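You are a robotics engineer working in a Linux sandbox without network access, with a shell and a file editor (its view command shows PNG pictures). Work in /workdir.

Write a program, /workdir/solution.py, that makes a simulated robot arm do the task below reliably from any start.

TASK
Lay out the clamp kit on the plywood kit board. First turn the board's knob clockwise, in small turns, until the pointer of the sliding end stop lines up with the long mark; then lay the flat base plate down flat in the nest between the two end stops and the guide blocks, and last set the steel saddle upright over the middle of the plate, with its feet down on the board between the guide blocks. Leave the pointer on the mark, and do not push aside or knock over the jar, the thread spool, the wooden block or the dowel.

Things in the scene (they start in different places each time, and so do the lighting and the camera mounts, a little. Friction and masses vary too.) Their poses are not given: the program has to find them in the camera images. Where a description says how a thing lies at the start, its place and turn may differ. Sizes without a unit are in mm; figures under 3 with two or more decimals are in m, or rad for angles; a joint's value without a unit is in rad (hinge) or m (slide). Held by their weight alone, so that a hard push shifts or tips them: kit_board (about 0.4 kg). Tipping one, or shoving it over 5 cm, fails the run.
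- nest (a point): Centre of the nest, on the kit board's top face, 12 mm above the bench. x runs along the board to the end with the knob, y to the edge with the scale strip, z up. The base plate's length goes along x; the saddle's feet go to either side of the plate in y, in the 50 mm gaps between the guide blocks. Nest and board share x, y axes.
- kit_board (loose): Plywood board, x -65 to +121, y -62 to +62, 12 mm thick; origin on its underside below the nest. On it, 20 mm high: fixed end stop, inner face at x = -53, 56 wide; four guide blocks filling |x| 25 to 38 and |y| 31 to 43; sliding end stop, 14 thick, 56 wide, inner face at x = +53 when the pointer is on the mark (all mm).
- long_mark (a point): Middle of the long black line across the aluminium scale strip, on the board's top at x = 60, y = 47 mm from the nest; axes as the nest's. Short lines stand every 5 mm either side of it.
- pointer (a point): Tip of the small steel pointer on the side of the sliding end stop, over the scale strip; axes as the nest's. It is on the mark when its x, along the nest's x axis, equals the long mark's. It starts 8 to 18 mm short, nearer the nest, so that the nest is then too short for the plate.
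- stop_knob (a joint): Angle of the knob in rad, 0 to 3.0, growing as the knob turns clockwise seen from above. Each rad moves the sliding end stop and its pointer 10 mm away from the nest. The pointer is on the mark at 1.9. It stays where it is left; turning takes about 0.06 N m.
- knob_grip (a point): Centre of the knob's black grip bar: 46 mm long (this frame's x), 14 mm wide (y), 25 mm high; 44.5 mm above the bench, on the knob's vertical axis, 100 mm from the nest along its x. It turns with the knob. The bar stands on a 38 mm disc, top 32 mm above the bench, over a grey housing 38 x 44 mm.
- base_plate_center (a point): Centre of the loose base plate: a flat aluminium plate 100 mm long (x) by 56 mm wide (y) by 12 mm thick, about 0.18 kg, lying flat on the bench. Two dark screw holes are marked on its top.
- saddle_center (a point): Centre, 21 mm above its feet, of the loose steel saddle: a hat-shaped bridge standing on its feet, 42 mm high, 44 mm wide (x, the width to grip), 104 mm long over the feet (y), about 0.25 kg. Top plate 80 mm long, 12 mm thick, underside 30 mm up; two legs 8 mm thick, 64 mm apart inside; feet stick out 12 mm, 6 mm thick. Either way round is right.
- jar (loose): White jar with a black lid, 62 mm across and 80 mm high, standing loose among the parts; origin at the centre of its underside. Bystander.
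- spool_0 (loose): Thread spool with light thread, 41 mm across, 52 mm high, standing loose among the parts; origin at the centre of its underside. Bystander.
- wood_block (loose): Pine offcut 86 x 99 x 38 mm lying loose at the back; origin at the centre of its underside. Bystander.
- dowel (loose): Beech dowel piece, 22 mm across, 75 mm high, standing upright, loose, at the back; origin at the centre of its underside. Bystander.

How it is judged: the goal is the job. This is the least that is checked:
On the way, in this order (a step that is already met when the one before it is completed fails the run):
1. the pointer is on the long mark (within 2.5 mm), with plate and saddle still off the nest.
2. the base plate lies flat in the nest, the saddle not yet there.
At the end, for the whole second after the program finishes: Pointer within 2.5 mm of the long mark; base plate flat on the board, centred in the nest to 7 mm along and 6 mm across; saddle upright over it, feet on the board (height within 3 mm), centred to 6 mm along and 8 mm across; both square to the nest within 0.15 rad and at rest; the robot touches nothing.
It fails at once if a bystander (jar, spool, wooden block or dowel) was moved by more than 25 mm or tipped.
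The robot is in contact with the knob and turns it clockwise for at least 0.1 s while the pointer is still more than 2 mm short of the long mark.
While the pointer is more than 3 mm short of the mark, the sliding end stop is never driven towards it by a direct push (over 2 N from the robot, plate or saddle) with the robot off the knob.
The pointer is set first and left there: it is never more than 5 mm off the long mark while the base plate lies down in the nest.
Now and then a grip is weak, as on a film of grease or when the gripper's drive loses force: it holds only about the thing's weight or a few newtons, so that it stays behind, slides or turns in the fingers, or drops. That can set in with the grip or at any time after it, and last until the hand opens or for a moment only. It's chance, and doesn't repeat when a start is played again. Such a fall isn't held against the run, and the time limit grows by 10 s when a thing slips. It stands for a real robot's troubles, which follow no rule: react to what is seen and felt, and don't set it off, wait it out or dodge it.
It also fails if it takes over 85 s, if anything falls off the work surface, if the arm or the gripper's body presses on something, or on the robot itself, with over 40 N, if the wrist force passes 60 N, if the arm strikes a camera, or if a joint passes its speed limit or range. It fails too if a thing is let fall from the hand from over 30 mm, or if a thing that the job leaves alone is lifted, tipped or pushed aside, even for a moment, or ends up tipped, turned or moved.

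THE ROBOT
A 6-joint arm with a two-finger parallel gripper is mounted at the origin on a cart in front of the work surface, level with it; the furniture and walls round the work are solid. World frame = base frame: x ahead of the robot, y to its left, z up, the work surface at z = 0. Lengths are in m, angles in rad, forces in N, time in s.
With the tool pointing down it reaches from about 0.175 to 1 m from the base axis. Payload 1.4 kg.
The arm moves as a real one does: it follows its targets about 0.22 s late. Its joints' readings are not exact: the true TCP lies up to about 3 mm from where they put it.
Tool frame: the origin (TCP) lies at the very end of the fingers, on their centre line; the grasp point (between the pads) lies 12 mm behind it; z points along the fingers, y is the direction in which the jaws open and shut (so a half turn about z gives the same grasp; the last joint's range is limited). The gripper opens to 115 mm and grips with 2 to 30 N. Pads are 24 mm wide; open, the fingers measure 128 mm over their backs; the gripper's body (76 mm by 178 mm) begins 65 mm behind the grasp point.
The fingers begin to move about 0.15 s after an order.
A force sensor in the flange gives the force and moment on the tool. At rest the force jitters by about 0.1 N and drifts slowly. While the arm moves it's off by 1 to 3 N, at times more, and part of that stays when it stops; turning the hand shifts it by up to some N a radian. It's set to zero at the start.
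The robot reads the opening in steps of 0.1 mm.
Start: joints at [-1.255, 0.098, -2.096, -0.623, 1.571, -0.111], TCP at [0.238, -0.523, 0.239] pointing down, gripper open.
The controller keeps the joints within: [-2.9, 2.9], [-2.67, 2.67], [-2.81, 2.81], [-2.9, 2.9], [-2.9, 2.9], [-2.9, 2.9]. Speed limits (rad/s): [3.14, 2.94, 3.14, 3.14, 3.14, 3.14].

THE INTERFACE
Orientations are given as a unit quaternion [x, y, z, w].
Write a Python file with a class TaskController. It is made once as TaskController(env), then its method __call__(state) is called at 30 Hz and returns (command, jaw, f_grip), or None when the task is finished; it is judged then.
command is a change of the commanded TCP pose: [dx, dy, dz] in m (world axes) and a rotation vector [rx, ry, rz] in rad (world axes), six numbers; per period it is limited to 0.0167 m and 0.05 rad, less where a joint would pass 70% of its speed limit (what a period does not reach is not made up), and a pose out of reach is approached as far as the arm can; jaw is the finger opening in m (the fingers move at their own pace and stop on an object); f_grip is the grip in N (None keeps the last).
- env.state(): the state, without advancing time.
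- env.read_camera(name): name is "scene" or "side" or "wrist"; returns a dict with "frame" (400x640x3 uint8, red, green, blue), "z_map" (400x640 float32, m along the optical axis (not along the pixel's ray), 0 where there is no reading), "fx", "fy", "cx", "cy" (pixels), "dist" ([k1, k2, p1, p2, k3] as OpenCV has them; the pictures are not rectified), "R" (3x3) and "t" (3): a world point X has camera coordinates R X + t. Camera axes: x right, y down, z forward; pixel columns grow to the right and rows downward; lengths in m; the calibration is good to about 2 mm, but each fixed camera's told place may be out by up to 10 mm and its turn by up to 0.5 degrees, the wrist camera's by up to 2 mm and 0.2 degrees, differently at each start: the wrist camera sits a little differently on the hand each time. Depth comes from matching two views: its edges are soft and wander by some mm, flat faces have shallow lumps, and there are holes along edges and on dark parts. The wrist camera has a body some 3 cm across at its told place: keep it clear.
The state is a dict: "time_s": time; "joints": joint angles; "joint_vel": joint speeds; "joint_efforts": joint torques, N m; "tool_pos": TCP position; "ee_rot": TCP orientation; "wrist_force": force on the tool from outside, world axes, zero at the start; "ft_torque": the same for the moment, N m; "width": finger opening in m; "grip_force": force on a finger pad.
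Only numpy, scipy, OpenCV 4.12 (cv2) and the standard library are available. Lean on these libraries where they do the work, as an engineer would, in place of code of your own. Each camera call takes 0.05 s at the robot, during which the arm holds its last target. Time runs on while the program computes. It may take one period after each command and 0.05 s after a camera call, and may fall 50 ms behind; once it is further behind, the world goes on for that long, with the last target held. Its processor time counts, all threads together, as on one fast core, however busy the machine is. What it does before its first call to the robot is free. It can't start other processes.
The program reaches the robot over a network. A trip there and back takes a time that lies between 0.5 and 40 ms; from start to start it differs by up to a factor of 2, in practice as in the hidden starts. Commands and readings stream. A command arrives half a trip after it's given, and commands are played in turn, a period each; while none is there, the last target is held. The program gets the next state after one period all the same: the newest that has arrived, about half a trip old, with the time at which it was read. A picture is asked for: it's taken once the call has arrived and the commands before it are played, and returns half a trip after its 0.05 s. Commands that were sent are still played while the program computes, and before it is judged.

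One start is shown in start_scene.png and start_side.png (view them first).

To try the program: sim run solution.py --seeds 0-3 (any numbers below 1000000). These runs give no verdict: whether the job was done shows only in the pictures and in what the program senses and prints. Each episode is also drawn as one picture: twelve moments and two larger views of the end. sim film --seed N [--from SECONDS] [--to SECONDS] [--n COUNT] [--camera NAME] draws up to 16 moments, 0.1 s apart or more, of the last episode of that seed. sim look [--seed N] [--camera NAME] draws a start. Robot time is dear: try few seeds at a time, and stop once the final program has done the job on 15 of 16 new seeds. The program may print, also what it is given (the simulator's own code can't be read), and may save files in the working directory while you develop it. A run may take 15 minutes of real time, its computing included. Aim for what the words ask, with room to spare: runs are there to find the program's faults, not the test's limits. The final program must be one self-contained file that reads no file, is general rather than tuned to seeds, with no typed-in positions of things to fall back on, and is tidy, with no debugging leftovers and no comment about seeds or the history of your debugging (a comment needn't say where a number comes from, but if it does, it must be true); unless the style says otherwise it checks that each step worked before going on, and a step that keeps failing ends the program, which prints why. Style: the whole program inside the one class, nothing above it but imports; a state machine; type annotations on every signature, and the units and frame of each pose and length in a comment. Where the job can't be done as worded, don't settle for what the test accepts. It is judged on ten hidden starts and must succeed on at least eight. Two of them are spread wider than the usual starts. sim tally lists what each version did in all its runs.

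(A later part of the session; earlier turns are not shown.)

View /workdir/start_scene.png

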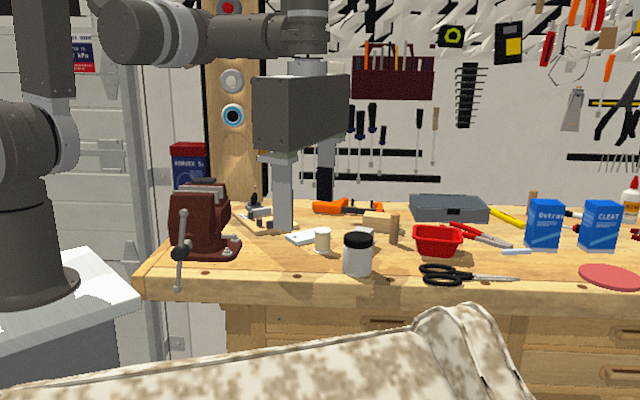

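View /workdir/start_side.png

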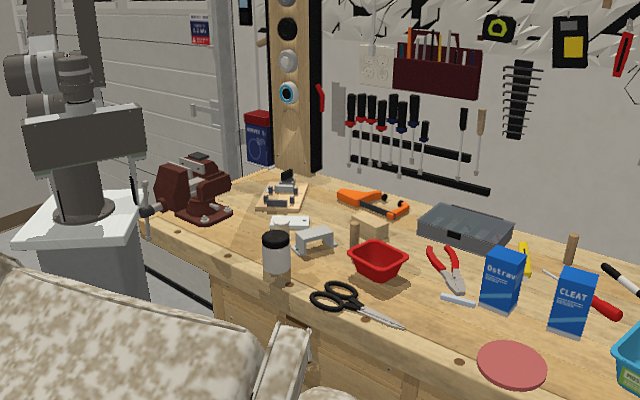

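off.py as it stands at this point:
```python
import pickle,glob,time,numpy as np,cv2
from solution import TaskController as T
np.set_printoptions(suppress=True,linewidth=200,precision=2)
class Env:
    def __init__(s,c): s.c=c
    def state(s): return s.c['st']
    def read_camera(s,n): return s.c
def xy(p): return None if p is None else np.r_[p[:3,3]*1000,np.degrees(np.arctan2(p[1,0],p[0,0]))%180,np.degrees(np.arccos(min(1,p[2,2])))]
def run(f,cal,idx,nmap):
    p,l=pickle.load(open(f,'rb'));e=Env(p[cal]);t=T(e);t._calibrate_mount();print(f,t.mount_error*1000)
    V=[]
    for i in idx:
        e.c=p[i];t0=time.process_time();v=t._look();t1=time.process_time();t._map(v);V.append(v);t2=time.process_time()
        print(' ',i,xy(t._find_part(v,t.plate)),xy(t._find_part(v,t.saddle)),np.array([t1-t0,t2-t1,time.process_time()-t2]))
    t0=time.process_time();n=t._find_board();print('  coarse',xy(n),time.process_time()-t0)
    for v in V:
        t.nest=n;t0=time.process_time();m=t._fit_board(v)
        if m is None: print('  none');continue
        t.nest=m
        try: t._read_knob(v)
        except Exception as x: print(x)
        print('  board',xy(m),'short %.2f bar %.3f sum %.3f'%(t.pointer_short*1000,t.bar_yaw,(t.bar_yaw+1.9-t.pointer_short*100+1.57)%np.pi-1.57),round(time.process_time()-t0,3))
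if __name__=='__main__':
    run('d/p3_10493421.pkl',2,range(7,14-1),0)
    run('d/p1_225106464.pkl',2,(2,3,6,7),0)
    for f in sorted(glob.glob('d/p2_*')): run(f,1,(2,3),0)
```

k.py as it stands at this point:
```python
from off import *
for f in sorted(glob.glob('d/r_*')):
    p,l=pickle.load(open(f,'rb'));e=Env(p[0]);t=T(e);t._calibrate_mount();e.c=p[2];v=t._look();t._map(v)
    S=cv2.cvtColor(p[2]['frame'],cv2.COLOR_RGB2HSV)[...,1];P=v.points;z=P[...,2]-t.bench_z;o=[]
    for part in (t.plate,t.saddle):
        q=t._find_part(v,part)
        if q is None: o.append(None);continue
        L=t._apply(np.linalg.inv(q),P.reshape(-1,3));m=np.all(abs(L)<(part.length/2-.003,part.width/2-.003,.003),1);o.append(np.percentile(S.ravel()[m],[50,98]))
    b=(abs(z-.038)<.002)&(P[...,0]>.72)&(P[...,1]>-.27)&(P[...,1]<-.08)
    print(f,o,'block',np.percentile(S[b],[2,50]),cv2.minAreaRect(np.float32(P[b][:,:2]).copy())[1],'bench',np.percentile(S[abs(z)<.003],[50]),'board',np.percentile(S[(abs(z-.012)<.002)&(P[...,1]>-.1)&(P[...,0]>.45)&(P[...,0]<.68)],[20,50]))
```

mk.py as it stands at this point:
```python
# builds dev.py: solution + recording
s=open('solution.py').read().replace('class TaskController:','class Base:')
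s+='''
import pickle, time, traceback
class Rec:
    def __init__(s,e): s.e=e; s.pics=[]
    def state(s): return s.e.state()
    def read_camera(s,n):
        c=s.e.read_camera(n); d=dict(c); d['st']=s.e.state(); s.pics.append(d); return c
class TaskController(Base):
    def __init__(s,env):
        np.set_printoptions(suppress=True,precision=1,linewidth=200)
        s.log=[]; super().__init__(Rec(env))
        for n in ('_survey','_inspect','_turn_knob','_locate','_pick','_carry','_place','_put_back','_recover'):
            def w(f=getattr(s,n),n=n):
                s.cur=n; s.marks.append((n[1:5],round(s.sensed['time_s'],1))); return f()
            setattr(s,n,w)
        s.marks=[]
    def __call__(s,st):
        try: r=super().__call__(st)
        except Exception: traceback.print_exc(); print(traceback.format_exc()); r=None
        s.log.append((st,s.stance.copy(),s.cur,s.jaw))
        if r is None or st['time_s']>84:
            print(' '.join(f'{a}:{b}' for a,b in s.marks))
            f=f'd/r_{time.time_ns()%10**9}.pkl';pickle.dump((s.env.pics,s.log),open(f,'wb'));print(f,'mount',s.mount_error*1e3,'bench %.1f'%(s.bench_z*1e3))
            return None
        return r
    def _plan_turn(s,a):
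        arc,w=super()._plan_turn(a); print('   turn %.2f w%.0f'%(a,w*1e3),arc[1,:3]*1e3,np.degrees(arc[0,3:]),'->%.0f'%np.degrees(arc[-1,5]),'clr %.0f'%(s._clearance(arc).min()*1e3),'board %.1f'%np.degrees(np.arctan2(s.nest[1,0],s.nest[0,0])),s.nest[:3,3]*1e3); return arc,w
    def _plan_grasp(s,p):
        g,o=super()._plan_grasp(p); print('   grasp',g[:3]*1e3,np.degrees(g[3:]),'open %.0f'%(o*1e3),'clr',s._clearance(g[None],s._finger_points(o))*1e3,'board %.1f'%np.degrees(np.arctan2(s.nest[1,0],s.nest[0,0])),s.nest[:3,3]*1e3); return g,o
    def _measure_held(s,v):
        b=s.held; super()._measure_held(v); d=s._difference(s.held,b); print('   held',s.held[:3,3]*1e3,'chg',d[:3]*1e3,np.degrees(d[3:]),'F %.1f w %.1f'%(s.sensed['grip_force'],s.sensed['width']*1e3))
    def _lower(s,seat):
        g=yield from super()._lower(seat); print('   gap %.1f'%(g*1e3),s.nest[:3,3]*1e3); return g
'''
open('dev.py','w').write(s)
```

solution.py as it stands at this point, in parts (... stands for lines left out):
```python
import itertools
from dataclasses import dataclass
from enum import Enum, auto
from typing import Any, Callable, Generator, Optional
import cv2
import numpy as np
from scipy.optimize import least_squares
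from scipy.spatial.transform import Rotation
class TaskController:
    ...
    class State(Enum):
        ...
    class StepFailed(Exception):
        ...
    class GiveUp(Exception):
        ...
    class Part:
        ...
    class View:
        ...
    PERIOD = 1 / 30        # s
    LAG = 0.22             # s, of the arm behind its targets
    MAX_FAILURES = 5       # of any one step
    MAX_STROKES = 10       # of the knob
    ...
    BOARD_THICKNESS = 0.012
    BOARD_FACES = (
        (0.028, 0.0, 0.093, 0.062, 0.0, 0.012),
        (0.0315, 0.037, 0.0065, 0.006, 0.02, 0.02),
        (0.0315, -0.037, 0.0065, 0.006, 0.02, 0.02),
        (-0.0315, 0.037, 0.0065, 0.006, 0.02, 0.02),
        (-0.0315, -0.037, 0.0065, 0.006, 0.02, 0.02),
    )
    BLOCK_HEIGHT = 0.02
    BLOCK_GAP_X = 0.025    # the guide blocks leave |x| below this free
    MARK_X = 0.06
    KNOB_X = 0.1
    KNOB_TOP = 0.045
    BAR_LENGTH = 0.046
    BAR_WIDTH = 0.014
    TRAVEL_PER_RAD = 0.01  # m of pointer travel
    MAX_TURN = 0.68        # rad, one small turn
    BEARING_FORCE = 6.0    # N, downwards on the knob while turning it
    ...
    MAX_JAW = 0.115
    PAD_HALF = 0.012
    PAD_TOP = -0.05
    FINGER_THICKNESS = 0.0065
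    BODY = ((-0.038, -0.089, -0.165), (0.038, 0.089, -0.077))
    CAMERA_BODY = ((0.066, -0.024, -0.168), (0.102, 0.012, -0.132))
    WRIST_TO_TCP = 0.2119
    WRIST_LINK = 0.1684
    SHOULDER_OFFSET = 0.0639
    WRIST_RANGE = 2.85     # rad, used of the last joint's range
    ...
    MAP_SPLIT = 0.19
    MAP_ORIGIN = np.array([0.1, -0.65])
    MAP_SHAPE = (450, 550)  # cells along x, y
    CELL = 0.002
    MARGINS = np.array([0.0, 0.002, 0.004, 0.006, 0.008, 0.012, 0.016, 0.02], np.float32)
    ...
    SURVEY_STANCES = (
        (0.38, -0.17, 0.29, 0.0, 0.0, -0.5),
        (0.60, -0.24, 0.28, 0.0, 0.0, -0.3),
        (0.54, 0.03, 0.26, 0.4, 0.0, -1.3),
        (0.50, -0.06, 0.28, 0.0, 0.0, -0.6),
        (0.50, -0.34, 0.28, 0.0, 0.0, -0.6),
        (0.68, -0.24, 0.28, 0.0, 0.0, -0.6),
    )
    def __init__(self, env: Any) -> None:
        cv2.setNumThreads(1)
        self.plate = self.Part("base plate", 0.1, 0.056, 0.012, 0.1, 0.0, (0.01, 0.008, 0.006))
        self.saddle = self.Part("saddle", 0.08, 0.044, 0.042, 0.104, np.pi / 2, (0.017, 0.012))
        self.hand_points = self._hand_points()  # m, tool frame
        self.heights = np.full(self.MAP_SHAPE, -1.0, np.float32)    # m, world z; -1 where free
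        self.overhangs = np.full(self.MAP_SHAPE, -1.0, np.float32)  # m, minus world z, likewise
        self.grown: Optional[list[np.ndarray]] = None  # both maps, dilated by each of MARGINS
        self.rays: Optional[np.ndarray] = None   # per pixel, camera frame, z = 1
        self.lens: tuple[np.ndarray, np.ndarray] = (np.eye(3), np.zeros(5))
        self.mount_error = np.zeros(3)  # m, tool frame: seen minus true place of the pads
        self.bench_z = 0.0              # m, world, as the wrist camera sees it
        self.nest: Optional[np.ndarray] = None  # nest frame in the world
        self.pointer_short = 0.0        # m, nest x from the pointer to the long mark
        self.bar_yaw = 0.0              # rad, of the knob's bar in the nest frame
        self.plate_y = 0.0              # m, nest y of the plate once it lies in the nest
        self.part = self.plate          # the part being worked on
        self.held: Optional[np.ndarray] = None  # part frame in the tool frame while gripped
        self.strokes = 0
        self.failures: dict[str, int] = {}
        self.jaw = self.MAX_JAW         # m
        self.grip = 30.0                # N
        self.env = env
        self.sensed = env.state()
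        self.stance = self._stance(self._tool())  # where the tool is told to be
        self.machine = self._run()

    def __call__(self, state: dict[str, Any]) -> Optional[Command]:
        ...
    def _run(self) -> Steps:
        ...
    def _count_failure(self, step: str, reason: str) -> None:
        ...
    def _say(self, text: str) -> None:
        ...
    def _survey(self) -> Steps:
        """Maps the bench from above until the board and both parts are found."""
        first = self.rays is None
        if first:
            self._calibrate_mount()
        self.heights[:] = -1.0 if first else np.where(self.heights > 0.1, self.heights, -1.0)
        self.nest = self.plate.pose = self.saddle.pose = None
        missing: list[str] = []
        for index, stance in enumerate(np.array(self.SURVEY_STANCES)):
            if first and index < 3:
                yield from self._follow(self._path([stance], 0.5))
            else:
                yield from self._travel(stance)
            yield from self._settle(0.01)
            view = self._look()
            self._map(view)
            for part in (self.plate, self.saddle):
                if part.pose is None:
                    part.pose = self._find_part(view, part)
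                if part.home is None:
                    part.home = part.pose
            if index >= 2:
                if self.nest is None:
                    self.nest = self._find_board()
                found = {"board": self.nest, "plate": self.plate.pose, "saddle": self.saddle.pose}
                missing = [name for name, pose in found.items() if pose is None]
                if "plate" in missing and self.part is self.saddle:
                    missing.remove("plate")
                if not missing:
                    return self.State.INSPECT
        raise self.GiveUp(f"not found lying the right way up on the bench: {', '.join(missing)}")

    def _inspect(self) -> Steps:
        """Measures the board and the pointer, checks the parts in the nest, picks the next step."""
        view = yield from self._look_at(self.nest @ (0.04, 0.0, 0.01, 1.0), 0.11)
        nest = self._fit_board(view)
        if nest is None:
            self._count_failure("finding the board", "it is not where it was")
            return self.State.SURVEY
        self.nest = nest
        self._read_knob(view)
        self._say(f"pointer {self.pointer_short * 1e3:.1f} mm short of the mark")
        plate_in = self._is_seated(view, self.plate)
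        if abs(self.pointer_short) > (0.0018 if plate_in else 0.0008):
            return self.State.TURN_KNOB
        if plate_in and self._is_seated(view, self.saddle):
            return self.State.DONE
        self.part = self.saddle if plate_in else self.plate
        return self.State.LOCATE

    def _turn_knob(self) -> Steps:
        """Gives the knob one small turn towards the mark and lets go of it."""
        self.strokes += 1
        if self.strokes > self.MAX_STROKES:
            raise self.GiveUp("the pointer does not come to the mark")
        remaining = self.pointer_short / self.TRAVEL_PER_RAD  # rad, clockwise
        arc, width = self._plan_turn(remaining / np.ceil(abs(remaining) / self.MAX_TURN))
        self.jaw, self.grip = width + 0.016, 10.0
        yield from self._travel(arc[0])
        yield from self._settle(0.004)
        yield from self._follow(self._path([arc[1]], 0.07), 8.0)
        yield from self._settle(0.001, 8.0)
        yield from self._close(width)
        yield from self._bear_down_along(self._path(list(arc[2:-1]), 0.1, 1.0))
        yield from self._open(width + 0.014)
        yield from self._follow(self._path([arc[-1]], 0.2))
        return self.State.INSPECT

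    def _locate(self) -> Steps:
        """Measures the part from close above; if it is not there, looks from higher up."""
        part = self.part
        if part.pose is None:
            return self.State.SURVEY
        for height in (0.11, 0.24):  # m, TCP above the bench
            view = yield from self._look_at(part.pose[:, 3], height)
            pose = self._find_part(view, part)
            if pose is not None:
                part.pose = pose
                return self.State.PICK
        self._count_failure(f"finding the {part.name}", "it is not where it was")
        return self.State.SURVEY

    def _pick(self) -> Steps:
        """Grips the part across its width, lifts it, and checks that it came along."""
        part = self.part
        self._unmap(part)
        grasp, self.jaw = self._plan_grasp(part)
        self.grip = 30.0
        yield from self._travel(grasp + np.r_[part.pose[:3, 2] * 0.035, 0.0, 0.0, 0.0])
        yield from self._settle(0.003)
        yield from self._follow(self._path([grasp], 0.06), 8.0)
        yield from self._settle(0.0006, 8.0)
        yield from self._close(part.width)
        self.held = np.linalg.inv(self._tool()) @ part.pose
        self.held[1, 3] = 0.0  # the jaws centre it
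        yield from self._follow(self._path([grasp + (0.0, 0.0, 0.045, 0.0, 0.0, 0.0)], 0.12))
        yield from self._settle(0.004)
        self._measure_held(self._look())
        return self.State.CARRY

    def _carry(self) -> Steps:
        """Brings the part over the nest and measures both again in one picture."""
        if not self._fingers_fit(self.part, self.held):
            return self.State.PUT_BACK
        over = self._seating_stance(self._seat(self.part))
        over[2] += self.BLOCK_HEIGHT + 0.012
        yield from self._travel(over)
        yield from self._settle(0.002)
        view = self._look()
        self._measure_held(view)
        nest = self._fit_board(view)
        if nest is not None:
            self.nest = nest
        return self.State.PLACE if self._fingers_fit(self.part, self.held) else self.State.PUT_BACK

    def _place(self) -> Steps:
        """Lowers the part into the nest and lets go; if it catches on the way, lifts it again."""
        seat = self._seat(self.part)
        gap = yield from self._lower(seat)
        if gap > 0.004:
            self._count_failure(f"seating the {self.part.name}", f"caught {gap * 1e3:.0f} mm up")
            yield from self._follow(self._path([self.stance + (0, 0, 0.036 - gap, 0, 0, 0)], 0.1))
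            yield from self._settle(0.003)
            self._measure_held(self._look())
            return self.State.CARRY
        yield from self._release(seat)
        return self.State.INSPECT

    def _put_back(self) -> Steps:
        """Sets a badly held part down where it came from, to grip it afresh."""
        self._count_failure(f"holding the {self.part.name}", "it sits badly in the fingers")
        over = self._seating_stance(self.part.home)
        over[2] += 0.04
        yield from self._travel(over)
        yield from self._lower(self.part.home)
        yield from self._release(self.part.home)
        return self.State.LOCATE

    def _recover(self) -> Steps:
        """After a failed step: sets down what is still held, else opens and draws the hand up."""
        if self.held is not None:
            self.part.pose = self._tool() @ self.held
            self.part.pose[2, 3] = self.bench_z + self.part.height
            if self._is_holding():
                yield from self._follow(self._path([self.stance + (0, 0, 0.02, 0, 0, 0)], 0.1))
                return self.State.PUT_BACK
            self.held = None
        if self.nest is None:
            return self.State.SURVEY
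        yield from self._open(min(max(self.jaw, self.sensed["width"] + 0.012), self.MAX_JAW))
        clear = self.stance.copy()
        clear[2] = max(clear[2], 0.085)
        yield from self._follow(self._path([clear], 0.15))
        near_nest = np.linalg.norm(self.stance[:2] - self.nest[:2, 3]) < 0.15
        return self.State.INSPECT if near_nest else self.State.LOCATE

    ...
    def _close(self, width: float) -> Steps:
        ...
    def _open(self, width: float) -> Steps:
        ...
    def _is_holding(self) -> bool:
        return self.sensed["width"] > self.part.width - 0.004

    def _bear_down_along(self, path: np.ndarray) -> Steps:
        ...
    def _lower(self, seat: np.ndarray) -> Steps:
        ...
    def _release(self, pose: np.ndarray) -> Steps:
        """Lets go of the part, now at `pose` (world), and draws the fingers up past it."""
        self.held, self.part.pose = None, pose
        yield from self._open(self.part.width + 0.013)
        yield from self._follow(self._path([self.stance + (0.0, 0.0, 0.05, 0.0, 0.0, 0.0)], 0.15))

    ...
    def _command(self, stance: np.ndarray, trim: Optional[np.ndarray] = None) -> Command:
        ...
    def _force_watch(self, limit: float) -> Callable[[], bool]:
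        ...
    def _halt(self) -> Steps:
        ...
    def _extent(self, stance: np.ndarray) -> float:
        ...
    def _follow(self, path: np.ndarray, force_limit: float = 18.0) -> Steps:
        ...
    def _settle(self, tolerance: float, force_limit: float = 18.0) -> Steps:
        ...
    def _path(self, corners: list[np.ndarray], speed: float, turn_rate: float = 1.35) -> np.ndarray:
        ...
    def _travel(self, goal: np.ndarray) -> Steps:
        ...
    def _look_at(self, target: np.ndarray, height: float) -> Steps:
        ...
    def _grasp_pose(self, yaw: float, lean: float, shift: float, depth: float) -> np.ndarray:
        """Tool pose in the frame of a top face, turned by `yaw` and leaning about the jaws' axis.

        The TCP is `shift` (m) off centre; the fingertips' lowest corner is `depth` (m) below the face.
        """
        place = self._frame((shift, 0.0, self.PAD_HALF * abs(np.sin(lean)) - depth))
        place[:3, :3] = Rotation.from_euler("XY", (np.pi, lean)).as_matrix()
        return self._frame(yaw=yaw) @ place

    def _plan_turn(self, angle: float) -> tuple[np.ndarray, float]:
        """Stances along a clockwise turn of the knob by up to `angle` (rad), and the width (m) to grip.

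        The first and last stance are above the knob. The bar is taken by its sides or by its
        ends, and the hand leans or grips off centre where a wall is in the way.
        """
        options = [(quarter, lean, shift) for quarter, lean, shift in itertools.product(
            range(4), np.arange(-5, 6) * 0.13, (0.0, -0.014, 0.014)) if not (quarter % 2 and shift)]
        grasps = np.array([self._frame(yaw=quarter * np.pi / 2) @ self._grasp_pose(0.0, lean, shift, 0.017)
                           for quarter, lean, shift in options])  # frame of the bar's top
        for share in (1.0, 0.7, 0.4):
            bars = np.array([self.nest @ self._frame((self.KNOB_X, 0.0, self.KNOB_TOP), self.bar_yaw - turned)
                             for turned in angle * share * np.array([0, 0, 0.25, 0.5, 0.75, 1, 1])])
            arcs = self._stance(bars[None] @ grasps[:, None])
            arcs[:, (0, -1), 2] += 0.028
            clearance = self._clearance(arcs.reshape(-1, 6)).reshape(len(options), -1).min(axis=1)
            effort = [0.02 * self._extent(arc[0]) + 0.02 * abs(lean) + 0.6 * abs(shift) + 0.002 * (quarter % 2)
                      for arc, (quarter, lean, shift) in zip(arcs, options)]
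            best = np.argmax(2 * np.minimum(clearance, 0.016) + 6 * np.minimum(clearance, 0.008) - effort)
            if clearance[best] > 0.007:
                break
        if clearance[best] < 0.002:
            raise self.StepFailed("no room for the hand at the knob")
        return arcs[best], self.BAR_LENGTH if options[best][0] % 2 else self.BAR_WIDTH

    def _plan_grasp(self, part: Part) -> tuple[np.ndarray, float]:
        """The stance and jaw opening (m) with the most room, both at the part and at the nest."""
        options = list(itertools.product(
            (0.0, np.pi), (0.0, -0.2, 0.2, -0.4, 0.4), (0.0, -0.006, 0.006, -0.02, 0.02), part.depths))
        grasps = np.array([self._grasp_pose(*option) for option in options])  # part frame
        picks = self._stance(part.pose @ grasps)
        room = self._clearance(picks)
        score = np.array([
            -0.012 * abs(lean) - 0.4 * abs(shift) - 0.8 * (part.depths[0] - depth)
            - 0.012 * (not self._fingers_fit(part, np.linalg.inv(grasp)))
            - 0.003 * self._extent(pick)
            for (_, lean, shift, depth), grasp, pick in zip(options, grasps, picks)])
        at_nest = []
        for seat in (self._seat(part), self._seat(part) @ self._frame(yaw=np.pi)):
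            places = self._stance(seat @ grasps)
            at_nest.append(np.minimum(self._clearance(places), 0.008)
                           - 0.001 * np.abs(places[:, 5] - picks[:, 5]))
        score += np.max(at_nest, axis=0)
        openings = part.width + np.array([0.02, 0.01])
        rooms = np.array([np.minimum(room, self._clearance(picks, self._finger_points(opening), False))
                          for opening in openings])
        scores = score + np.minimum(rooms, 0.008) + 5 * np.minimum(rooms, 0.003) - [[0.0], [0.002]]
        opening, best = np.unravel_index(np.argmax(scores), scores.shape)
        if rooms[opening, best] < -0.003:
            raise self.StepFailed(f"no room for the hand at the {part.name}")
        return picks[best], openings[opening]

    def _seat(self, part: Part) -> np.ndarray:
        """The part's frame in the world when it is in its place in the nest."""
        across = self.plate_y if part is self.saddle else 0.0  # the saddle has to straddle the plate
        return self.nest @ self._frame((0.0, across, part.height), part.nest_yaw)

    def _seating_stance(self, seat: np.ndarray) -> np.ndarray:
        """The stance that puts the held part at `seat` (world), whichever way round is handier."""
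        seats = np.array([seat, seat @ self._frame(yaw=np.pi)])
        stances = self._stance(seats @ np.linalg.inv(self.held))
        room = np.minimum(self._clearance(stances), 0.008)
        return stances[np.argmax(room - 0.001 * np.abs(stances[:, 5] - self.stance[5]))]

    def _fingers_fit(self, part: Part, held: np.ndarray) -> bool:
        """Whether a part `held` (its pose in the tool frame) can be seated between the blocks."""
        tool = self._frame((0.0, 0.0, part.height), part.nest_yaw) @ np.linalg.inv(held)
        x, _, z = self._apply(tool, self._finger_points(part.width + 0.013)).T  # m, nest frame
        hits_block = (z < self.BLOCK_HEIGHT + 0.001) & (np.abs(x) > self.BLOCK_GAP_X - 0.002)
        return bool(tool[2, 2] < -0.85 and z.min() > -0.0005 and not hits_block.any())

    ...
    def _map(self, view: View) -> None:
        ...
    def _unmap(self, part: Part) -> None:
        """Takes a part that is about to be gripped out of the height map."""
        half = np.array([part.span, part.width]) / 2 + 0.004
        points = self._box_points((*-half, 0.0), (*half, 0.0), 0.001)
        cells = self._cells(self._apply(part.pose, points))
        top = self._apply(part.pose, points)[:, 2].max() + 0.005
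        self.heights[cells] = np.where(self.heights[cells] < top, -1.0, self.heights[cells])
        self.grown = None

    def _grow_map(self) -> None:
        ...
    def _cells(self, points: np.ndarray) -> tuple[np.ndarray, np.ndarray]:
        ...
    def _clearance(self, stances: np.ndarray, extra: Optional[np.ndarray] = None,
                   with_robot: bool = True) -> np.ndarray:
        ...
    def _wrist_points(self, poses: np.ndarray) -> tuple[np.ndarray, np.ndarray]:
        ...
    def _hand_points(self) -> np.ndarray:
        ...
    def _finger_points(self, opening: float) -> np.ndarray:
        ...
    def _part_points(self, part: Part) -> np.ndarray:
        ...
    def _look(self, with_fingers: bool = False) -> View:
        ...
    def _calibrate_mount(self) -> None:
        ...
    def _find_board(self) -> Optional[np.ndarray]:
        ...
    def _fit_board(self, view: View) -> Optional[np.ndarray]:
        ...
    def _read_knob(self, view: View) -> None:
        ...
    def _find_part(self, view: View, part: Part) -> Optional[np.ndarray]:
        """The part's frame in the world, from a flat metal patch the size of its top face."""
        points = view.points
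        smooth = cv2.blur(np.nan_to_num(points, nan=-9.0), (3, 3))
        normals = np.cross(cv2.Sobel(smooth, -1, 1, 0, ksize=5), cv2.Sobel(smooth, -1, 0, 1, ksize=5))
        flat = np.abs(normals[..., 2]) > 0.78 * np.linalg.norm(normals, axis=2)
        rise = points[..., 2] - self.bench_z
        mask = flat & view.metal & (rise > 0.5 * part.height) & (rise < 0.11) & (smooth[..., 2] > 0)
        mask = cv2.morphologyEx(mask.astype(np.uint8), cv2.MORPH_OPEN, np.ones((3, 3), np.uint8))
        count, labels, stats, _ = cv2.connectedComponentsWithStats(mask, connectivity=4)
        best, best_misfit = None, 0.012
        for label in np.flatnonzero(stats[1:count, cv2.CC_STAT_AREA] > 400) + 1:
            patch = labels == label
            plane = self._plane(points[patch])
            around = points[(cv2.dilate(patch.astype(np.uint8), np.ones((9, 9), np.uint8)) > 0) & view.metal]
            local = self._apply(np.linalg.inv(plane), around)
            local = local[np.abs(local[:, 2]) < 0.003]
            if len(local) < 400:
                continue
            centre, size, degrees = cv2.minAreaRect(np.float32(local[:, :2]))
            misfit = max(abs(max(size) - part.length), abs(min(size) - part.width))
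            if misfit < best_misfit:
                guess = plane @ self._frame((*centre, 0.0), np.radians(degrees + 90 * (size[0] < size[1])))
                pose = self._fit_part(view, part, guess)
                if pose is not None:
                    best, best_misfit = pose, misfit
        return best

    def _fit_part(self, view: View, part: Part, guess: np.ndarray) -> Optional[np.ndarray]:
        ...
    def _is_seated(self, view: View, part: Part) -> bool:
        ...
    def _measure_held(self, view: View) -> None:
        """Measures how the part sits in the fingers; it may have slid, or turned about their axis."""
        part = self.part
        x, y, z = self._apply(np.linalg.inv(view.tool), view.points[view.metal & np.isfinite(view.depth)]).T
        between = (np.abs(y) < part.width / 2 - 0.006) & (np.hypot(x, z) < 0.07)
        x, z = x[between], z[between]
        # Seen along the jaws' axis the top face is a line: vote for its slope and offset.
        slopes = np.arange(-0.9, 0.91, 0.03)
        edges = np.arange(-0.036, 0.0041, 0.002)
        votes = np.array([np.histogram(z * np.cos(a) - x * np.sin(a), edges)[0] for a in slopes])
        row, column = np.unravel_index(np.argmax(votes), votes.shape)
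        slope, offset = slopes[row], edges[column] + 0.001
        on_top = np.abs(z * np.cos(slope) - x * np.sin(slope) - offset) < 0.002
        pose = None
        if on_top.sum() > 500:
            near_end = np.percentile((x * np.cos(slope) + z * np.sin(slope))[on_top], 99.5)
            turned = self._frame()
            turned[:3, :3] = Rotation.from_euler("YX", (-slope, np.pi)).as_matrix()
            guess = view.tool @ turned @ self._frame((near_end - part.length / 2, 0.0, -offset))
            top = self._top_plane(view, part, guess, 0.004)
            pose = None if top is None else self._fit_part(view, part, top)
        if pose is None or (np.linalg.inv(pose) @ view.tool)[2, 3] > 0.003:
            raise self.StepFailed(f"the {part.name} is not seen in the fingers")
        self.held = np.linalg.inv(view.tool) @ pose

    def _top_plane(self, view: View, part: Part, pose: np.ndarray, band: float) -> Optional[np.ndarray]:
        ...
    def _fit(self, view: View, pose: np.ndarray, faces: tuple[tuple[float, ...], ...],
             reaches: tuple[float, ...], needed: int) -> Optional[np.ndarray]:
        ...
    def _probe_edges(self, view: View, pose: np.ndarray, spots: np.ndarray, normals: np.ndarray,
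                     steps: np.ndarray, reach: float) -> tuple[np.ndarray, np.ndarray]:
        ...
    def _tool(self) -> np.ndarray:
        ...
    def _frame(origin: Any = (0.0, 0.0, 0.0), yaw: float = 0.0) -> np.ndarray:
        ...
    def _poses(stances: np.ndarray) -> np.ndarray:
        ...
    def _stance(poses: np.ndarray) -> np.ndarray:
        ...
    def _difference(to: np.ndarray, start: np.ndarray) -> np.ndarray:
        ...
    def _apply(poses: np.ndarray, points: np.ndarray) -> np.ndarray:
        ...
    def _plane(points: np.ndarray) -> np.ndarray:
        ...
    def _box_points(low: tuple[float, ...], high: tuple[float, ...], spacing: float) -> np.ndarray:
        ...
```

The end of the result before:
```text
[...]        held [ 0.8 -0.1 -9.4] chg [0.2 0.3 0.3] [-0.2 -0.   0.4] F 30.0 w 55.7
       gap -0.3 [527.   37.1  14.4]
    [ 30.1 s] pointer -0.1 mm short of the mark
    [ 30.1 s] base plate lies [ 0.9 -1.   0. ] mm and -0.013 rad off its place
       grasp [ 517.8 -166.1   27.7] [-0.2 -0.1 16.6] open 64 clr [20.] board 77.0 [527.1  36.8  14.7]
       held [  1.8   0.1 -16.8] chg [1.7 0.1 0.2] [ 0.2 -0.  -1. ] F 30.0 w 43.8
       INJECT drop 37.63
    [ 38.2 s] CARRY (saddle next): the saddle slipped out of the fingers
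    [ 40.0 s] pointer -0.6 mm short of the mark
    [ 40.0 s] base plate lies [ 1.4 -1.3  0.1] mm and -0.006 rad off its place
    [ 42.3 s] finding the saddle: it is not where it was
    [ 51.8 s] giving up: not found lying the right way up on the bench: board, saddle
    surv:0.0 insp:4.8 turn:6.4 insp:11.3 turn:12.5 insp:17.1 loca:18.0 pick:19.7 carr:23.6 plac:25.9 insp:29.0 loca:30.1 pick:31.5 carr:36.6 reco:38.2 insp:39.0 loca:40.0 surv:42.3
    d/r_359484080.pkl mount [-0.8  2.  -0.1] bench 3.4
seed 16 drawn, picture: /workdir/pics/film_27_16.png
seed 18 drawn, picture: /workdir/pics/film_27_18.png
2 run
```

```bash
cd /workdir; cat > v.py <<'E'
import sys,pickle,cv2,numpy as np
rows=[]
for a in sys.argv[1:]:
    f,t=a.split('@');p,l=pickle.load(open(f,'rb'));c=[x for x in p if x['st']['time_s']>=float(t)][:3]
    rows.append(np.hstack([x['frame'][...,::-1] for x in c]+[np.zeros((400,640,3),np.uint8)]*(3-len(c))))
cv2.imwrite('m.png',np.vstack(rows))
E
python3 v.py d/r_877275026.pkl@37 d/r_359484080.pkl@39
```

View /workdir/m.png

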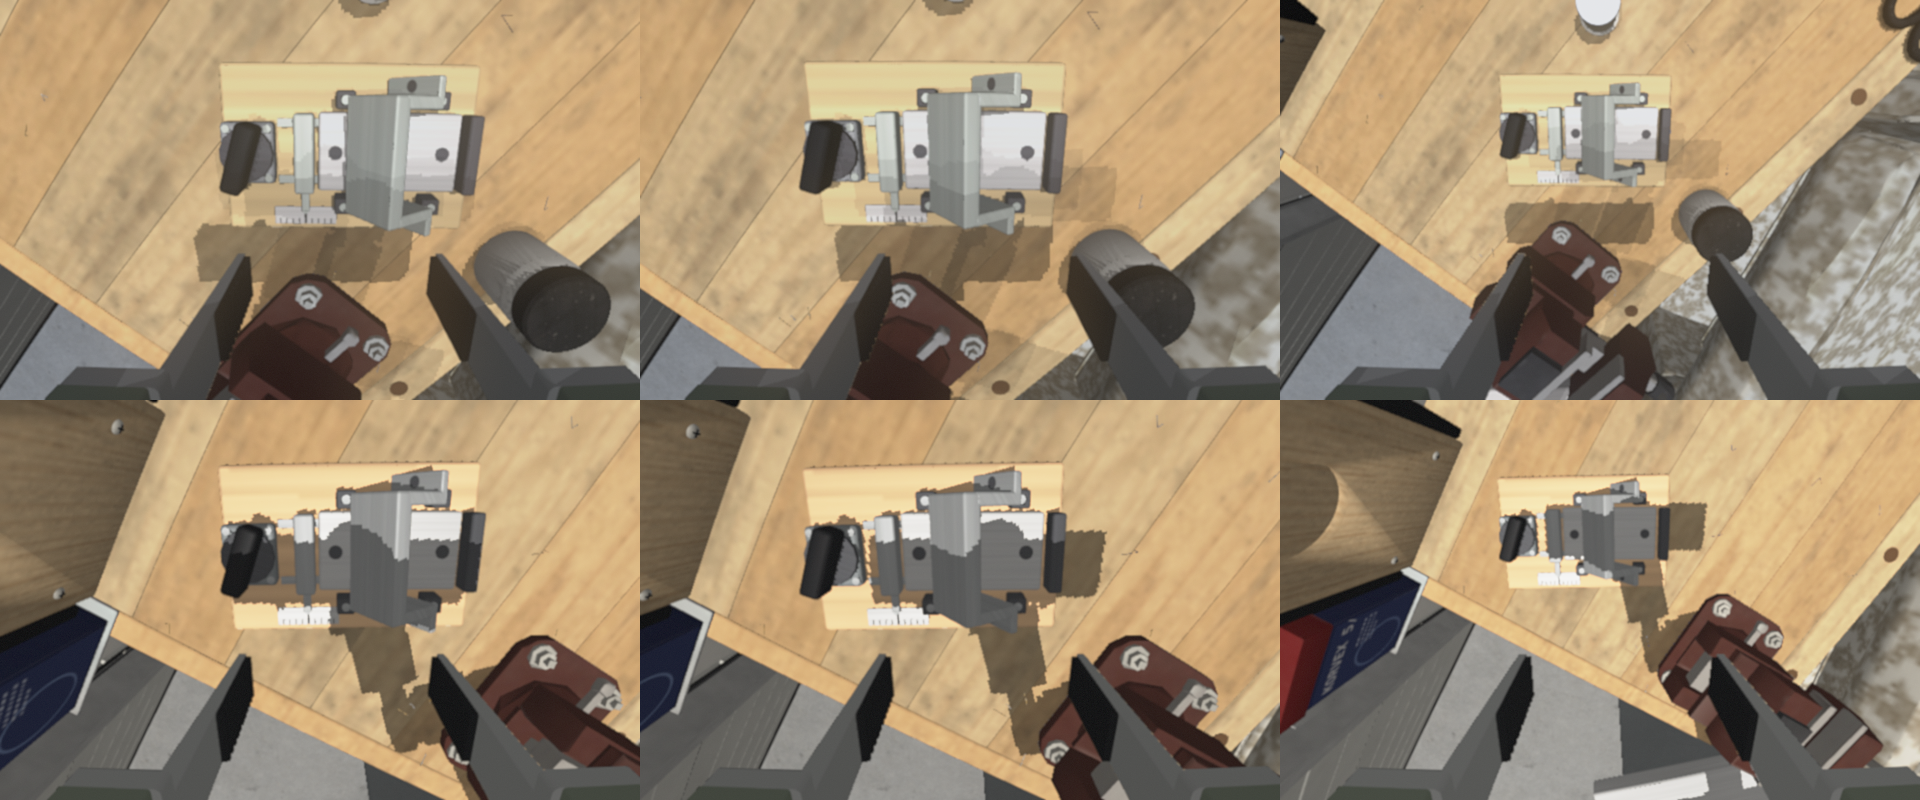

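```bash
cd /workdir; python3 - <<'E'
s=open('solution.py').read()
def rep(a,b,n=1):
    global s
    assert s.count(a)==n,(a,s.count(a)); s=s.replace(a,b)
def between(a,b,new):
    global s
    i=s.index(a);j=s.index(b,i);s=s[:i]+new+s[j:]
rep('''        self.strokes = 0
''','''        self.held_width = 0.0           # m, of the part between the pads
        self.pointer_set = False
        self.strokes = 0
''')
between('        self.heights[:] = -1.0 if first','        missing: list[str]','''        if self.nest is None:
            self.heights[self.heights < 0.065] = -1.0  # forget the board's old relief
''')
rep('''                if part.pose is None:
                    part.pose = self._find_part(view, part)
''','''                if part.pose is None:
                    part.pose = self._find_part(view, part)
''')
rep('''                if "plate" in missing and self.part is self.saddle:
                    missing.remove("plate")
''','')
between('''        nest = self._fit_board(view)
        if nest is None:''','    def _turn_knob','''        self.nest = self._fit_board(view)
        if self.nest is None:
            self._count_failure("finding the board", "it is not where it was")
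            return self.State.SURVEY
        if self.pointer_set and not self._is_seated(view, self.part):
            self._count_failure(f"laying the {self.part.name}", "it is not in its place")
            return self.State.LOCATE
        self._read_knob(view)
        self._say(f"pointer {self.pointer_short * 1e3:.1f} mm short of the mark")
        if abs(self.pointer_short) > (0.0017 if self.pointer_set else 0.0008):
            return self.State.TURN_KNOB
        if self.part is self.saddle:
            if not self._is_seated(view, self.plate):
                raise self.StepFailed("the base plate is not seen flat under the saddle")
            return self.State.DONE
        self.part = self.saddle if self.pointer_set else self.plate
        self.pointer_set = True
        return self.State.LOCATE

''')
rep('''        if part.pose is None:
            return self.State.SURVEY
        for height''','''        for height''')
rep('''        self._count_failure(f"finding the {part.name}", "it is not where it was")
''','''        self._count_failure(f"finding the {part.name}", "it is not where it was")
        part.pose = None
''')
between('        """Grips the part across its width','        yield from self._settle(0.003)\n        yield from self._follow(self._path([grasp], 0.06)','''        """Grips the part, lifts it, and checks that it came along."""
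        part = self.part
        self._unmap(part)
        grasp, self.held_width, self.jaw = self._plan_grasp(part)
        self.grip = 30.0
        jaw_axis = self._poses(grasp)[:3, 1]
        back = (0.0, 0.0, 1.0) - jaw_axis[2] * jaw_axis  # world: upwards along the gripped faces
        yield from self._travel(grasp + np.r_[0.035 * back, 0.0, 0.0, 0.0])
''')
rep("yield from self._close(part.width)","yield from self._close(self.held_width)")
rep("> self.part.width - 0.004","> self.held_width - 0.004")
rep("self._open(self.part.width + 0.013)","self._open(self.held_width + 0.013)")
rep("self._fingers_fit(self.part, self.held)","self._fingers_fit(self.held, self.held_width)",2)
between('        """Sets a badly held part down','        return self.State.LOCATE','''        """Sets a badly held part down near where it came from, to grip it afresh."""
        self._count_failure(f"holding the {self.part.name}", "it cannot be seated as it is held")
        spot = self._plan_set_down(self.part)
        yield from self._travel(self._seating_stance(spot) + (0.0, 0.0, 0.025, 0.0, 0.0, 0.0))
        yield from self._lower(spot)
        yield from self._release(spot)
''')
rep('''        """Tool pose in the frame of a top face, turned by `yaw` and leaning about the jaws' axis.

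        The TCP is `shift` (m) off centre; the fingertips' lowest corner is `depth` (m) below the face.
        """''','''        """Tool pose in the frame of a top face, turned by `yaw` and leaning about the jaws' axis.

        The TCP is `shift` (m) off centre along the pads; the fingertips' lowest corner is
        `depth` (m) below the face.
        """''')
rep("self._frame(yaw=quarter * np.pi / 2) @ self._grasp_pose(0.0, lean, shift, 0.017)","self._grasp_pose(quarter * np.pi / 2, lean, shift, 0.017)")
between('    def _plan_grasp(','    def _seat(','''    def _plan_grasp(self, part: Part) -> tuple[np.ndarray, float, float]:
        """The stance with the most room at the part and at the nest, the width to grip and the opening (m).

        A grip by the sides, upright and in the middle, is preferred. A part that leans after a
        fall, or is hemmed in, may be taken by its ends or off centre.
        """
        options = [(quarter, lean, shift, depth) for quarter, lean, shift, depth in itertools.product(
            range(4), (0.0, -0.2, 0.2, -0.4, 0.4), (0.0, -0.006, 0.006, -0.02, 0.02), part.depths)
            if not (quarter % 2 and shift)]
        quarters, leans, shifts, depths = np.array(options).T
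        widths = np.where(quarters % 2, part.length, part.width)
        grasps = np.array([self._grasp_pose(quarter * np.pi / 2, *rest) for quarter, *rest in options])  # part frame
        picks = self._stance(part.pose @ grasps)
        fits = np.array([self._fingers_fit(np.linalg.inv(grasp), width) for grasp, width in zip(grasps, widths)])
        score = (0.012 * fits - 0.4 * np.abs(shifts) + 0.8 * depths - 0.008 * (quarters % 2)
                 - 0.012 * np.hypot(leans, np.linalg.norm(picks[:, 3:5], axis=1)) / np.sqrt(2)
                 - 0.001 * np.abs(picks[:, 5] - self.stance[5]))
        at_nest = []
        for seat in (self._seat(part), self._seat(part) @ self._frame(yaw=np.pi)):
            places = self._stance(seat @ grasps)
            at_nest.append(np.clip(self._clearance(places), -0.01, 0.008)
                           - 0.001 * np.abs(places[:, 5] - picks[:, 5]))
        score += np.max(at_nest, axis=0)
        openings = np.minimum(widths + np.array([[0.02], [0.01]]), self.MAX_JAW)
        rooms = np.tile(self._clearance(picks), (2, 1))
        for opening in np.unique(openings):
            row, column = np.nonzero(openings == opening)
            fingers = self._clearance(picks[column], self._finger_points(opening), with_robot=False)
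            rooms[row, column] = np.minimum(rooms[row, column], fingers)
        scores = score + np.minimum(rooms, 0.008) + 5 * np.minimum(rooms, 0.003) - [[0.0], [0.002]]
        row, best = np.unravel_index(np.argmax(scores), scores.shape)
        if rooms[row, best] < -0.003:
            raise self.StepFailed(f"no room for the hand at the {part.name}")
        return picks[best], widths[best], openings[row, best]

    def _plan_set_down(self, part: Part) -> np.ndarray:
        """A pose (world) near the held part's first place, with room to let go and to grip it by its sides."""
        spots = np.array([part.home @ self._frame((0.0, shift, 0.0), yaw)
                          for yaw in np.arange(12) * np.pi / 6 for shift in (0.0, -0.012, 0.012)])
        regrip = self._grasp_pose(0.0, 0.0, 0.0, part.depths[0])
        outline = np.vstack([self._apply(np.linalg.inv(regrip), self._part_points(part)),
                             self._finger_points(part.width + 0.02)])  # m, tool frame
        stances = self._stance(spots @ np.linalg.inv(self.held))
        room = np.minimum(self._clearance(self._stance(spots @ regrip), outline),
                          self._clearance(stances, self._finger_points(self.held_width + 0.013)))
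        return spots[np.argmax(room - 0.002 * np.abs(stances[:, 5] - self.stance[5]))]

''')
between('    def _fingers_fit(','    # ------','''    def _fingers_fit(self, held: np.ndarray, width: float) -> bool:
        """Whether the part, `held` (its pose in the tool frame) across `width` (m), can be seated."""
        tool = self._frame((0.0, 0.0, self.part.height), self.part.nest_yaw) @ np.linalg.inv(held)
        x, _, z = self._apply(tool, self._finger_points(width + 0.013)).T  # m, nest frame
        hits_block = (z < self.BLOCK_HEIGHT + 0.001) & (np.abs(x) > self.BLOCK_GAP_X - 0.002)
        return bool(tool[2, 2] < -0.85 and z.min() > -0.0005 and not hits_block.any())

''')
between("        points = self._box_points((*-half","        self.heights[cells] =",'''        points = self._apply(part.pose, self._box_points((*-half, -part.height), (*half, 0.0), 0.0014))
        cells, top = self._cells(points), points[:, 2].max() + 0.005
''')
between("        smooth = cv2.blur(","        mask = cv2.morphologyEx(mask","""        smooth = cv2.GaussianBlur(np.nan_to_num(points, nan=-9.0), (7, 7), 1.6)
        normals = np.cross(cv2.Sobel(smooth, -1, 1, 0, ksize=5), cv2.Sobel(smooth, -1, 0, 1, ksize=5))
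        normals /= np.linalg.norm(normals, axis=2, keepdims=True) + 1e-12
        bend = cv2.morphologyEx(normals, cv2.MORPH_GRADIENT, np.ones((3, 3), np.uint8)).max(axis=2)
        rise = smooth[..., 2] - self.bench_z
        mask = (bend < 0.22) & (np.abs(normals[..., 2]) > 0.55) & view.metal & (rise > 0.005) & (rise < 0.11)
""")
rep("np.ones((9, 9), np.uint8)) > 0) & view.metal]","np.ones((13, 13), np.uint8)) > 0) & view.metal]")
rep("between = (np.abs(y) < part.width / 2 - 0.006)","between = (np.abs(y) < self.held_width / 2 - 0.006)")
rep('''            guess = view.tool @ turned @ self._frame((near_end - part.length / 2, 0.0, -offset))
''','''            by_ends = self.held_width == part.length
            middle = near_end - (part.width if by_ends else part.length) / 2
            guess = view.tool @ turned @ self._frame((middle, 0.0, -offset), by_ends * np.pi / 2)
''')
open('solution.py','w').write(s)
m=open('mk.py').read().replace("g,o=super()._plan_grasp(p)","g,w,o=super()._plan_grasp(p)").replace("return g,o","return g,w,o");open('mk.py','w').write(m)
E
cat > k.py <<'E'
from off import *
for f in ['d/r_877275026.pkl','d/r_359484080.pkl','d/r_226298487.pkl','d/r_896027903.pkl']:
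    p,l=pickle.load(open(f,'rb'));e=Env(p[0]);t=T(e);t._calibrate_mount();print(f)
    for c in p[1:]:
        if c['st']['width']<.08: continue
        e.c=c;v=t._look();t._map(v);t0=time.process_time();print(' %.1f'%c['st']['time_s'],xy(t._find_part(v,t.plate)),xy(t._find_part(v,t.saddle)),'%.2f'%(time.process_time()-t0))
E
OPENBLAS_NUM_THREADS=1 python3 k.py;  OPENBLAS_NUM_THREADS=1 python3 off.py | grep -vE "coarse|board|none"
```

```text
d/r_877275026.pkl
 1.7 None None 0.08
 3.1 [ 673.26 -231.74   13.11   93.27    0.27] [ 561.52 -307.17   43.74  168.74    0.33] 0.11
 4.9 None None 0.08
 6.4 None None 0.10
 12.7 None None 0.09
 18.1 [ 674.2  -232.09   13.83   93.21    0.06] None 0.10
 19.5 [ 673.56 -232.61   14.35   93.75    0.12] None 0.10
 29.1 [ 529.8  -137.6    26.     86.62    0.1 ] None 0.11
 30.4 [ 528.7  -133.93   25.91   86.43    0.21] [ 560.18 -307.91   44.21  169.73    0.06] 0.12
 38.5 None [ 531.17 -117.59   56.22  176.81   54.63] 0.12
 39.5 None [ 531.07 -117.38   55.73  176.44   54.17] 0.12
 40.8 None [ 530.6  -117.83   55.53  176.89   54.09] 0.10
 42.0 None None 0.08
 43.5 None None 0.08
 45.3 None None 0.07
 46.8 None [ 530.51 -118.89   56.05  177.27   54.46] 0.09
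 48.4 None None 0.08
 49.8 None None 0.08
d/r_359484080.pkl
 1.7 None [ 516.74 -165.34   44.62   17.18    0.38] 0.09
 3.1 [ 594.47 -236.21   14.72   47.94    0.09] [ 518.49 -165.94   44.46   16.95    0.7 ] 0.10
 4.8 None None 0.07
 6.4 None None 0.08
 12.5 None None 0.08
 18.0 None None 0.09
 19.7 [ 593.97 -236.98   14.98   47.81    0.18] [ 518.08 -166.84   44.61   16.79    0.07] 0.11
 30.1 [528.3   37.51  26.76  76.27   0.13] None 0.10
 31.5 [527.69  38.56  26.32  76.57   0.15] [ 517.73 -166.03   44.72   16.62    0.19] 0.11
 40.0 None None 0.11
 41.0 None [532.99  54.88  55.26 167.22  56.17] 0.12
 42.3 None None 0.08
 43.8 None None 0.09
 45.3 None None 0.09
 47.0 None None 0.08
 48.6 None None 0.08
 50.4 None None 0.09
 51.8 None None 0.11
d/r_226298487.pkl
 1.8 [ 575.39 -198.95   14.32   25.29    0.43] None 0.09
 3.2 [ 576.23 -199.84   14.71   25.58    0.11] [ 529.09 -316.5    44.62  177.85    0.74] 0.10
 5.0 None [630.79  -2.39  14.42  81.88   0.33] 0.09
 6.6 None None 0.08
 13.8 None None 0.08
 20.5 None None 0.08
 26.4 None None 0.08
 27.9 [ 575.36 -201.08   14.85   25.41    0.29] None 0.09
 38.0 [593.37  14.86  26.85  79.2    0.17] None 0.09
 39.7 None [ 527.09 -317.27   44.82  176.99    0.27] 0.09
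 51.3 None [594.1   15.94  56.42 168.33   0.17] 0.11
d/r_896027903.pkl
 1.8 [ 483.62 -228.9    13.47   27.59    0.51] None 0.09
 3.3 [ 484.36 -230.34   13.6    27.32    0.15] [ 634.76 -327.04   44.65   30.69    0.35] 0.10
 5.1 None None 0.07
 6.8 None None 0.07
 12.7 None None 0.08
 19.3 None None 0.08
 24.7 None None 0.08
 26.2 [ 484.12 -229.12   14.26   27.44    0.15] [ 633.93 -326.15   43.77   31.55    0.2 ] 0.11
 36.6 [531.85 -22.37  26.31  75.48   0.13] None 0.09
 38.3 None [ 634.28 -327.33   44.61   31.3     0.2 ] 0.10
 50.5 None [533.21 -22.36  56.29 165.09   0.27] 0.11
d/p3_10493421.pkl [0.12 1.72 0.46]
  7 [ 598.07 -158.7    13.33  116.94    0.16] [ 489.52 -246.36   44.24  141.73    0.39] [0.01 0.02 0.15]
  8 [ 599.95 -156.33   14.34  115.77    0.05] None [0.01 0.01 0.1 ]
  9 [ 600.86 -156.97   14.45  116.4     0.1 ] None [0.01 0.01 0.1 ]
  10 None None [0.01 0.01 0.08]
  11 [ 601.74 -157.12   13.88  116.41    0.05] None [0.01 0.01 0.1 ]
  12 [ 601.2  -157.19   13.66  116.67    0.12] [ 491.93 -244.17   43.67  141.84    0.31] [0.01 0.01 0.1 ]
the sliding stop or the knob is hidden
the sliding stop or the knob is hidden
the sliding stop or the knob is hidden
d/p1_225106464.pkl [0.14 1.71 0.49]
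  2 [ 598.5  -157.84   14.07  116.66    0.64] [ 491.03 -245.09   44.17  141.79    0.08] [0.01 0.01 0.11]
  3 [ 600.64 -157.17   14.03  116.65    0.15] [ 492.69 -244.63   43.95  141.28    0.53] [0.01 0.01 0.1 ]
  6 [ 601.33 -157.23   14.    116.29    0.1 ] None [0.01 0.01 0.11]
  7 [ 599.78 -158.02   14.22  116.34    0.39] [ 491.56 -245.25   44.27  140.86    0.19] [0.01 0.01 0.11]
the sliding stop or the knob is hidden
the sliding stop or the knob is hidden
d/p2_159140368.pkl [ 0.6   1.51 -0.11]
  2 [ 575.44 -199.92   14.5    25.95    0.36] [ 529.08 -315.83   44.82  177.3     0.47] [0.01 0.01 0.11]
  3 [ 577.02 -198.65   14.19   25.3     0.09] [ 529.44 -314.95   44.31  176.19    0.24] [0.01 0.01 0.1 ]
d/p2_196776377.pkl [-0.55  0.62  1.36]
  2 [ 602.84 -335.56   14.14  101.58    0.6 ] [ 461.29 -219.6    43.79   77.71    0.38] [0.01 0.01 0.1 ]
  3 None [ 462.14 -218.58   44.43   76.96    0.4 ] [0.01 0.01 0.1 ]
d/p2_223225050.pkl [-0.78  0.39  1.52]
  2 [ 578.56 -267.29   14.56  121.12    0.08] [ 564.85 -363.68   44.65  160.08    0.37] [0.01 0.01 0.1 ]
  3 [ 579.95 -265.94   14.11  120.75    0.18] None [0.01 0.01 0.1 ]
d/p2_225875861.pkl [-1.46  2.18  2.05]
  2 [ 484.37 -230.11   13.55   27.64    0.35] [ 635.28 -326.34   44.55   31.73    0.3 ] [0.01 0.01 0.11]
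  3 [ 486.01 -229.39   14.54   27.5     0.19] [ 636.94 -327.4    42.51   31.29    0.79] [0.01 0.01 0.12]
d/p2_641524823.pkl [-0.11 -0.04  0.56]
  2 [ 607.54 -279.31   12.95    1.92    0.02] [ 437.88 -272.9    43.22  142.96    0.28] [0.01 0.01 0.1 ]
  3 [ 609.92 -280.38   12.33    1.37    0.23] [ 439.49 -272.53   42.65  143.61    0.3 ] [0.01 0.01 0.1 ]
d/p2_679886790.pkl [-0.6   2.21  0.93]
  2 [ 619.24 -147.68   14.36   59.12    0.22] [ 498.05 -271.66   44.26  162.36    1.08] [0.01 0.01 0.1 ]
  3 [ 621.02 -146.53   14.36   59.52    0.19] [ 499.25 -270.53   44.2   162.07    0.15] [0.01 0.01 0.1 ]
d/p2_827578351.pkl [0.62 1.33 0.39]
  2 [ 593.16 -188.6    13.35   26.47    0.21] [ 557.21 -292.6    44.07    1.74    0.61] [0.01 0.01 0.1 ]
  3 [ 595.17 -187.98   13.97   26.24    0.28] [ 557.51 -292.42   44.71    0.07    0.08] [0.01 0.01 0.1 ]
d/p2_830356662.pkl [-1.2   1.36  0.82]
  2 [ 673.14 -231.67   13.15   93.07    0.26] [ 560.98 -307.41   43.46  168.8     0.2 ] [0.01 0.01 0.11]
  3 [ 675.55 -231.68   13.29   93.77    0.24] None [0.01 0.01 0.11]
d/p2_889910350.pkl [-0.84  2.01 -0.21]
  2 [ 594.49 -235.66   14.35   48.06    0.36] None [0.01 0.01 0.1 ]
  3 [ 594.98 -235.5    14.62   47.94    0.28] [ 519.15 -164.08   44.95   16.53    0.37] [0.01 0.01 0.1 ]
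d/p2_965624631.pkl [-0.38  2.77  0.91]
  2 [ 523.47 -265.38   12.8    81.59    0.34] [ 690.72 -159.44   43.36  126.02    0.21] [0.01 0.01 0.1 ]
  3 [ 525.07 -266.62   13.86   82.37    0.43] None [0.01 0.01 0.1 ]
```

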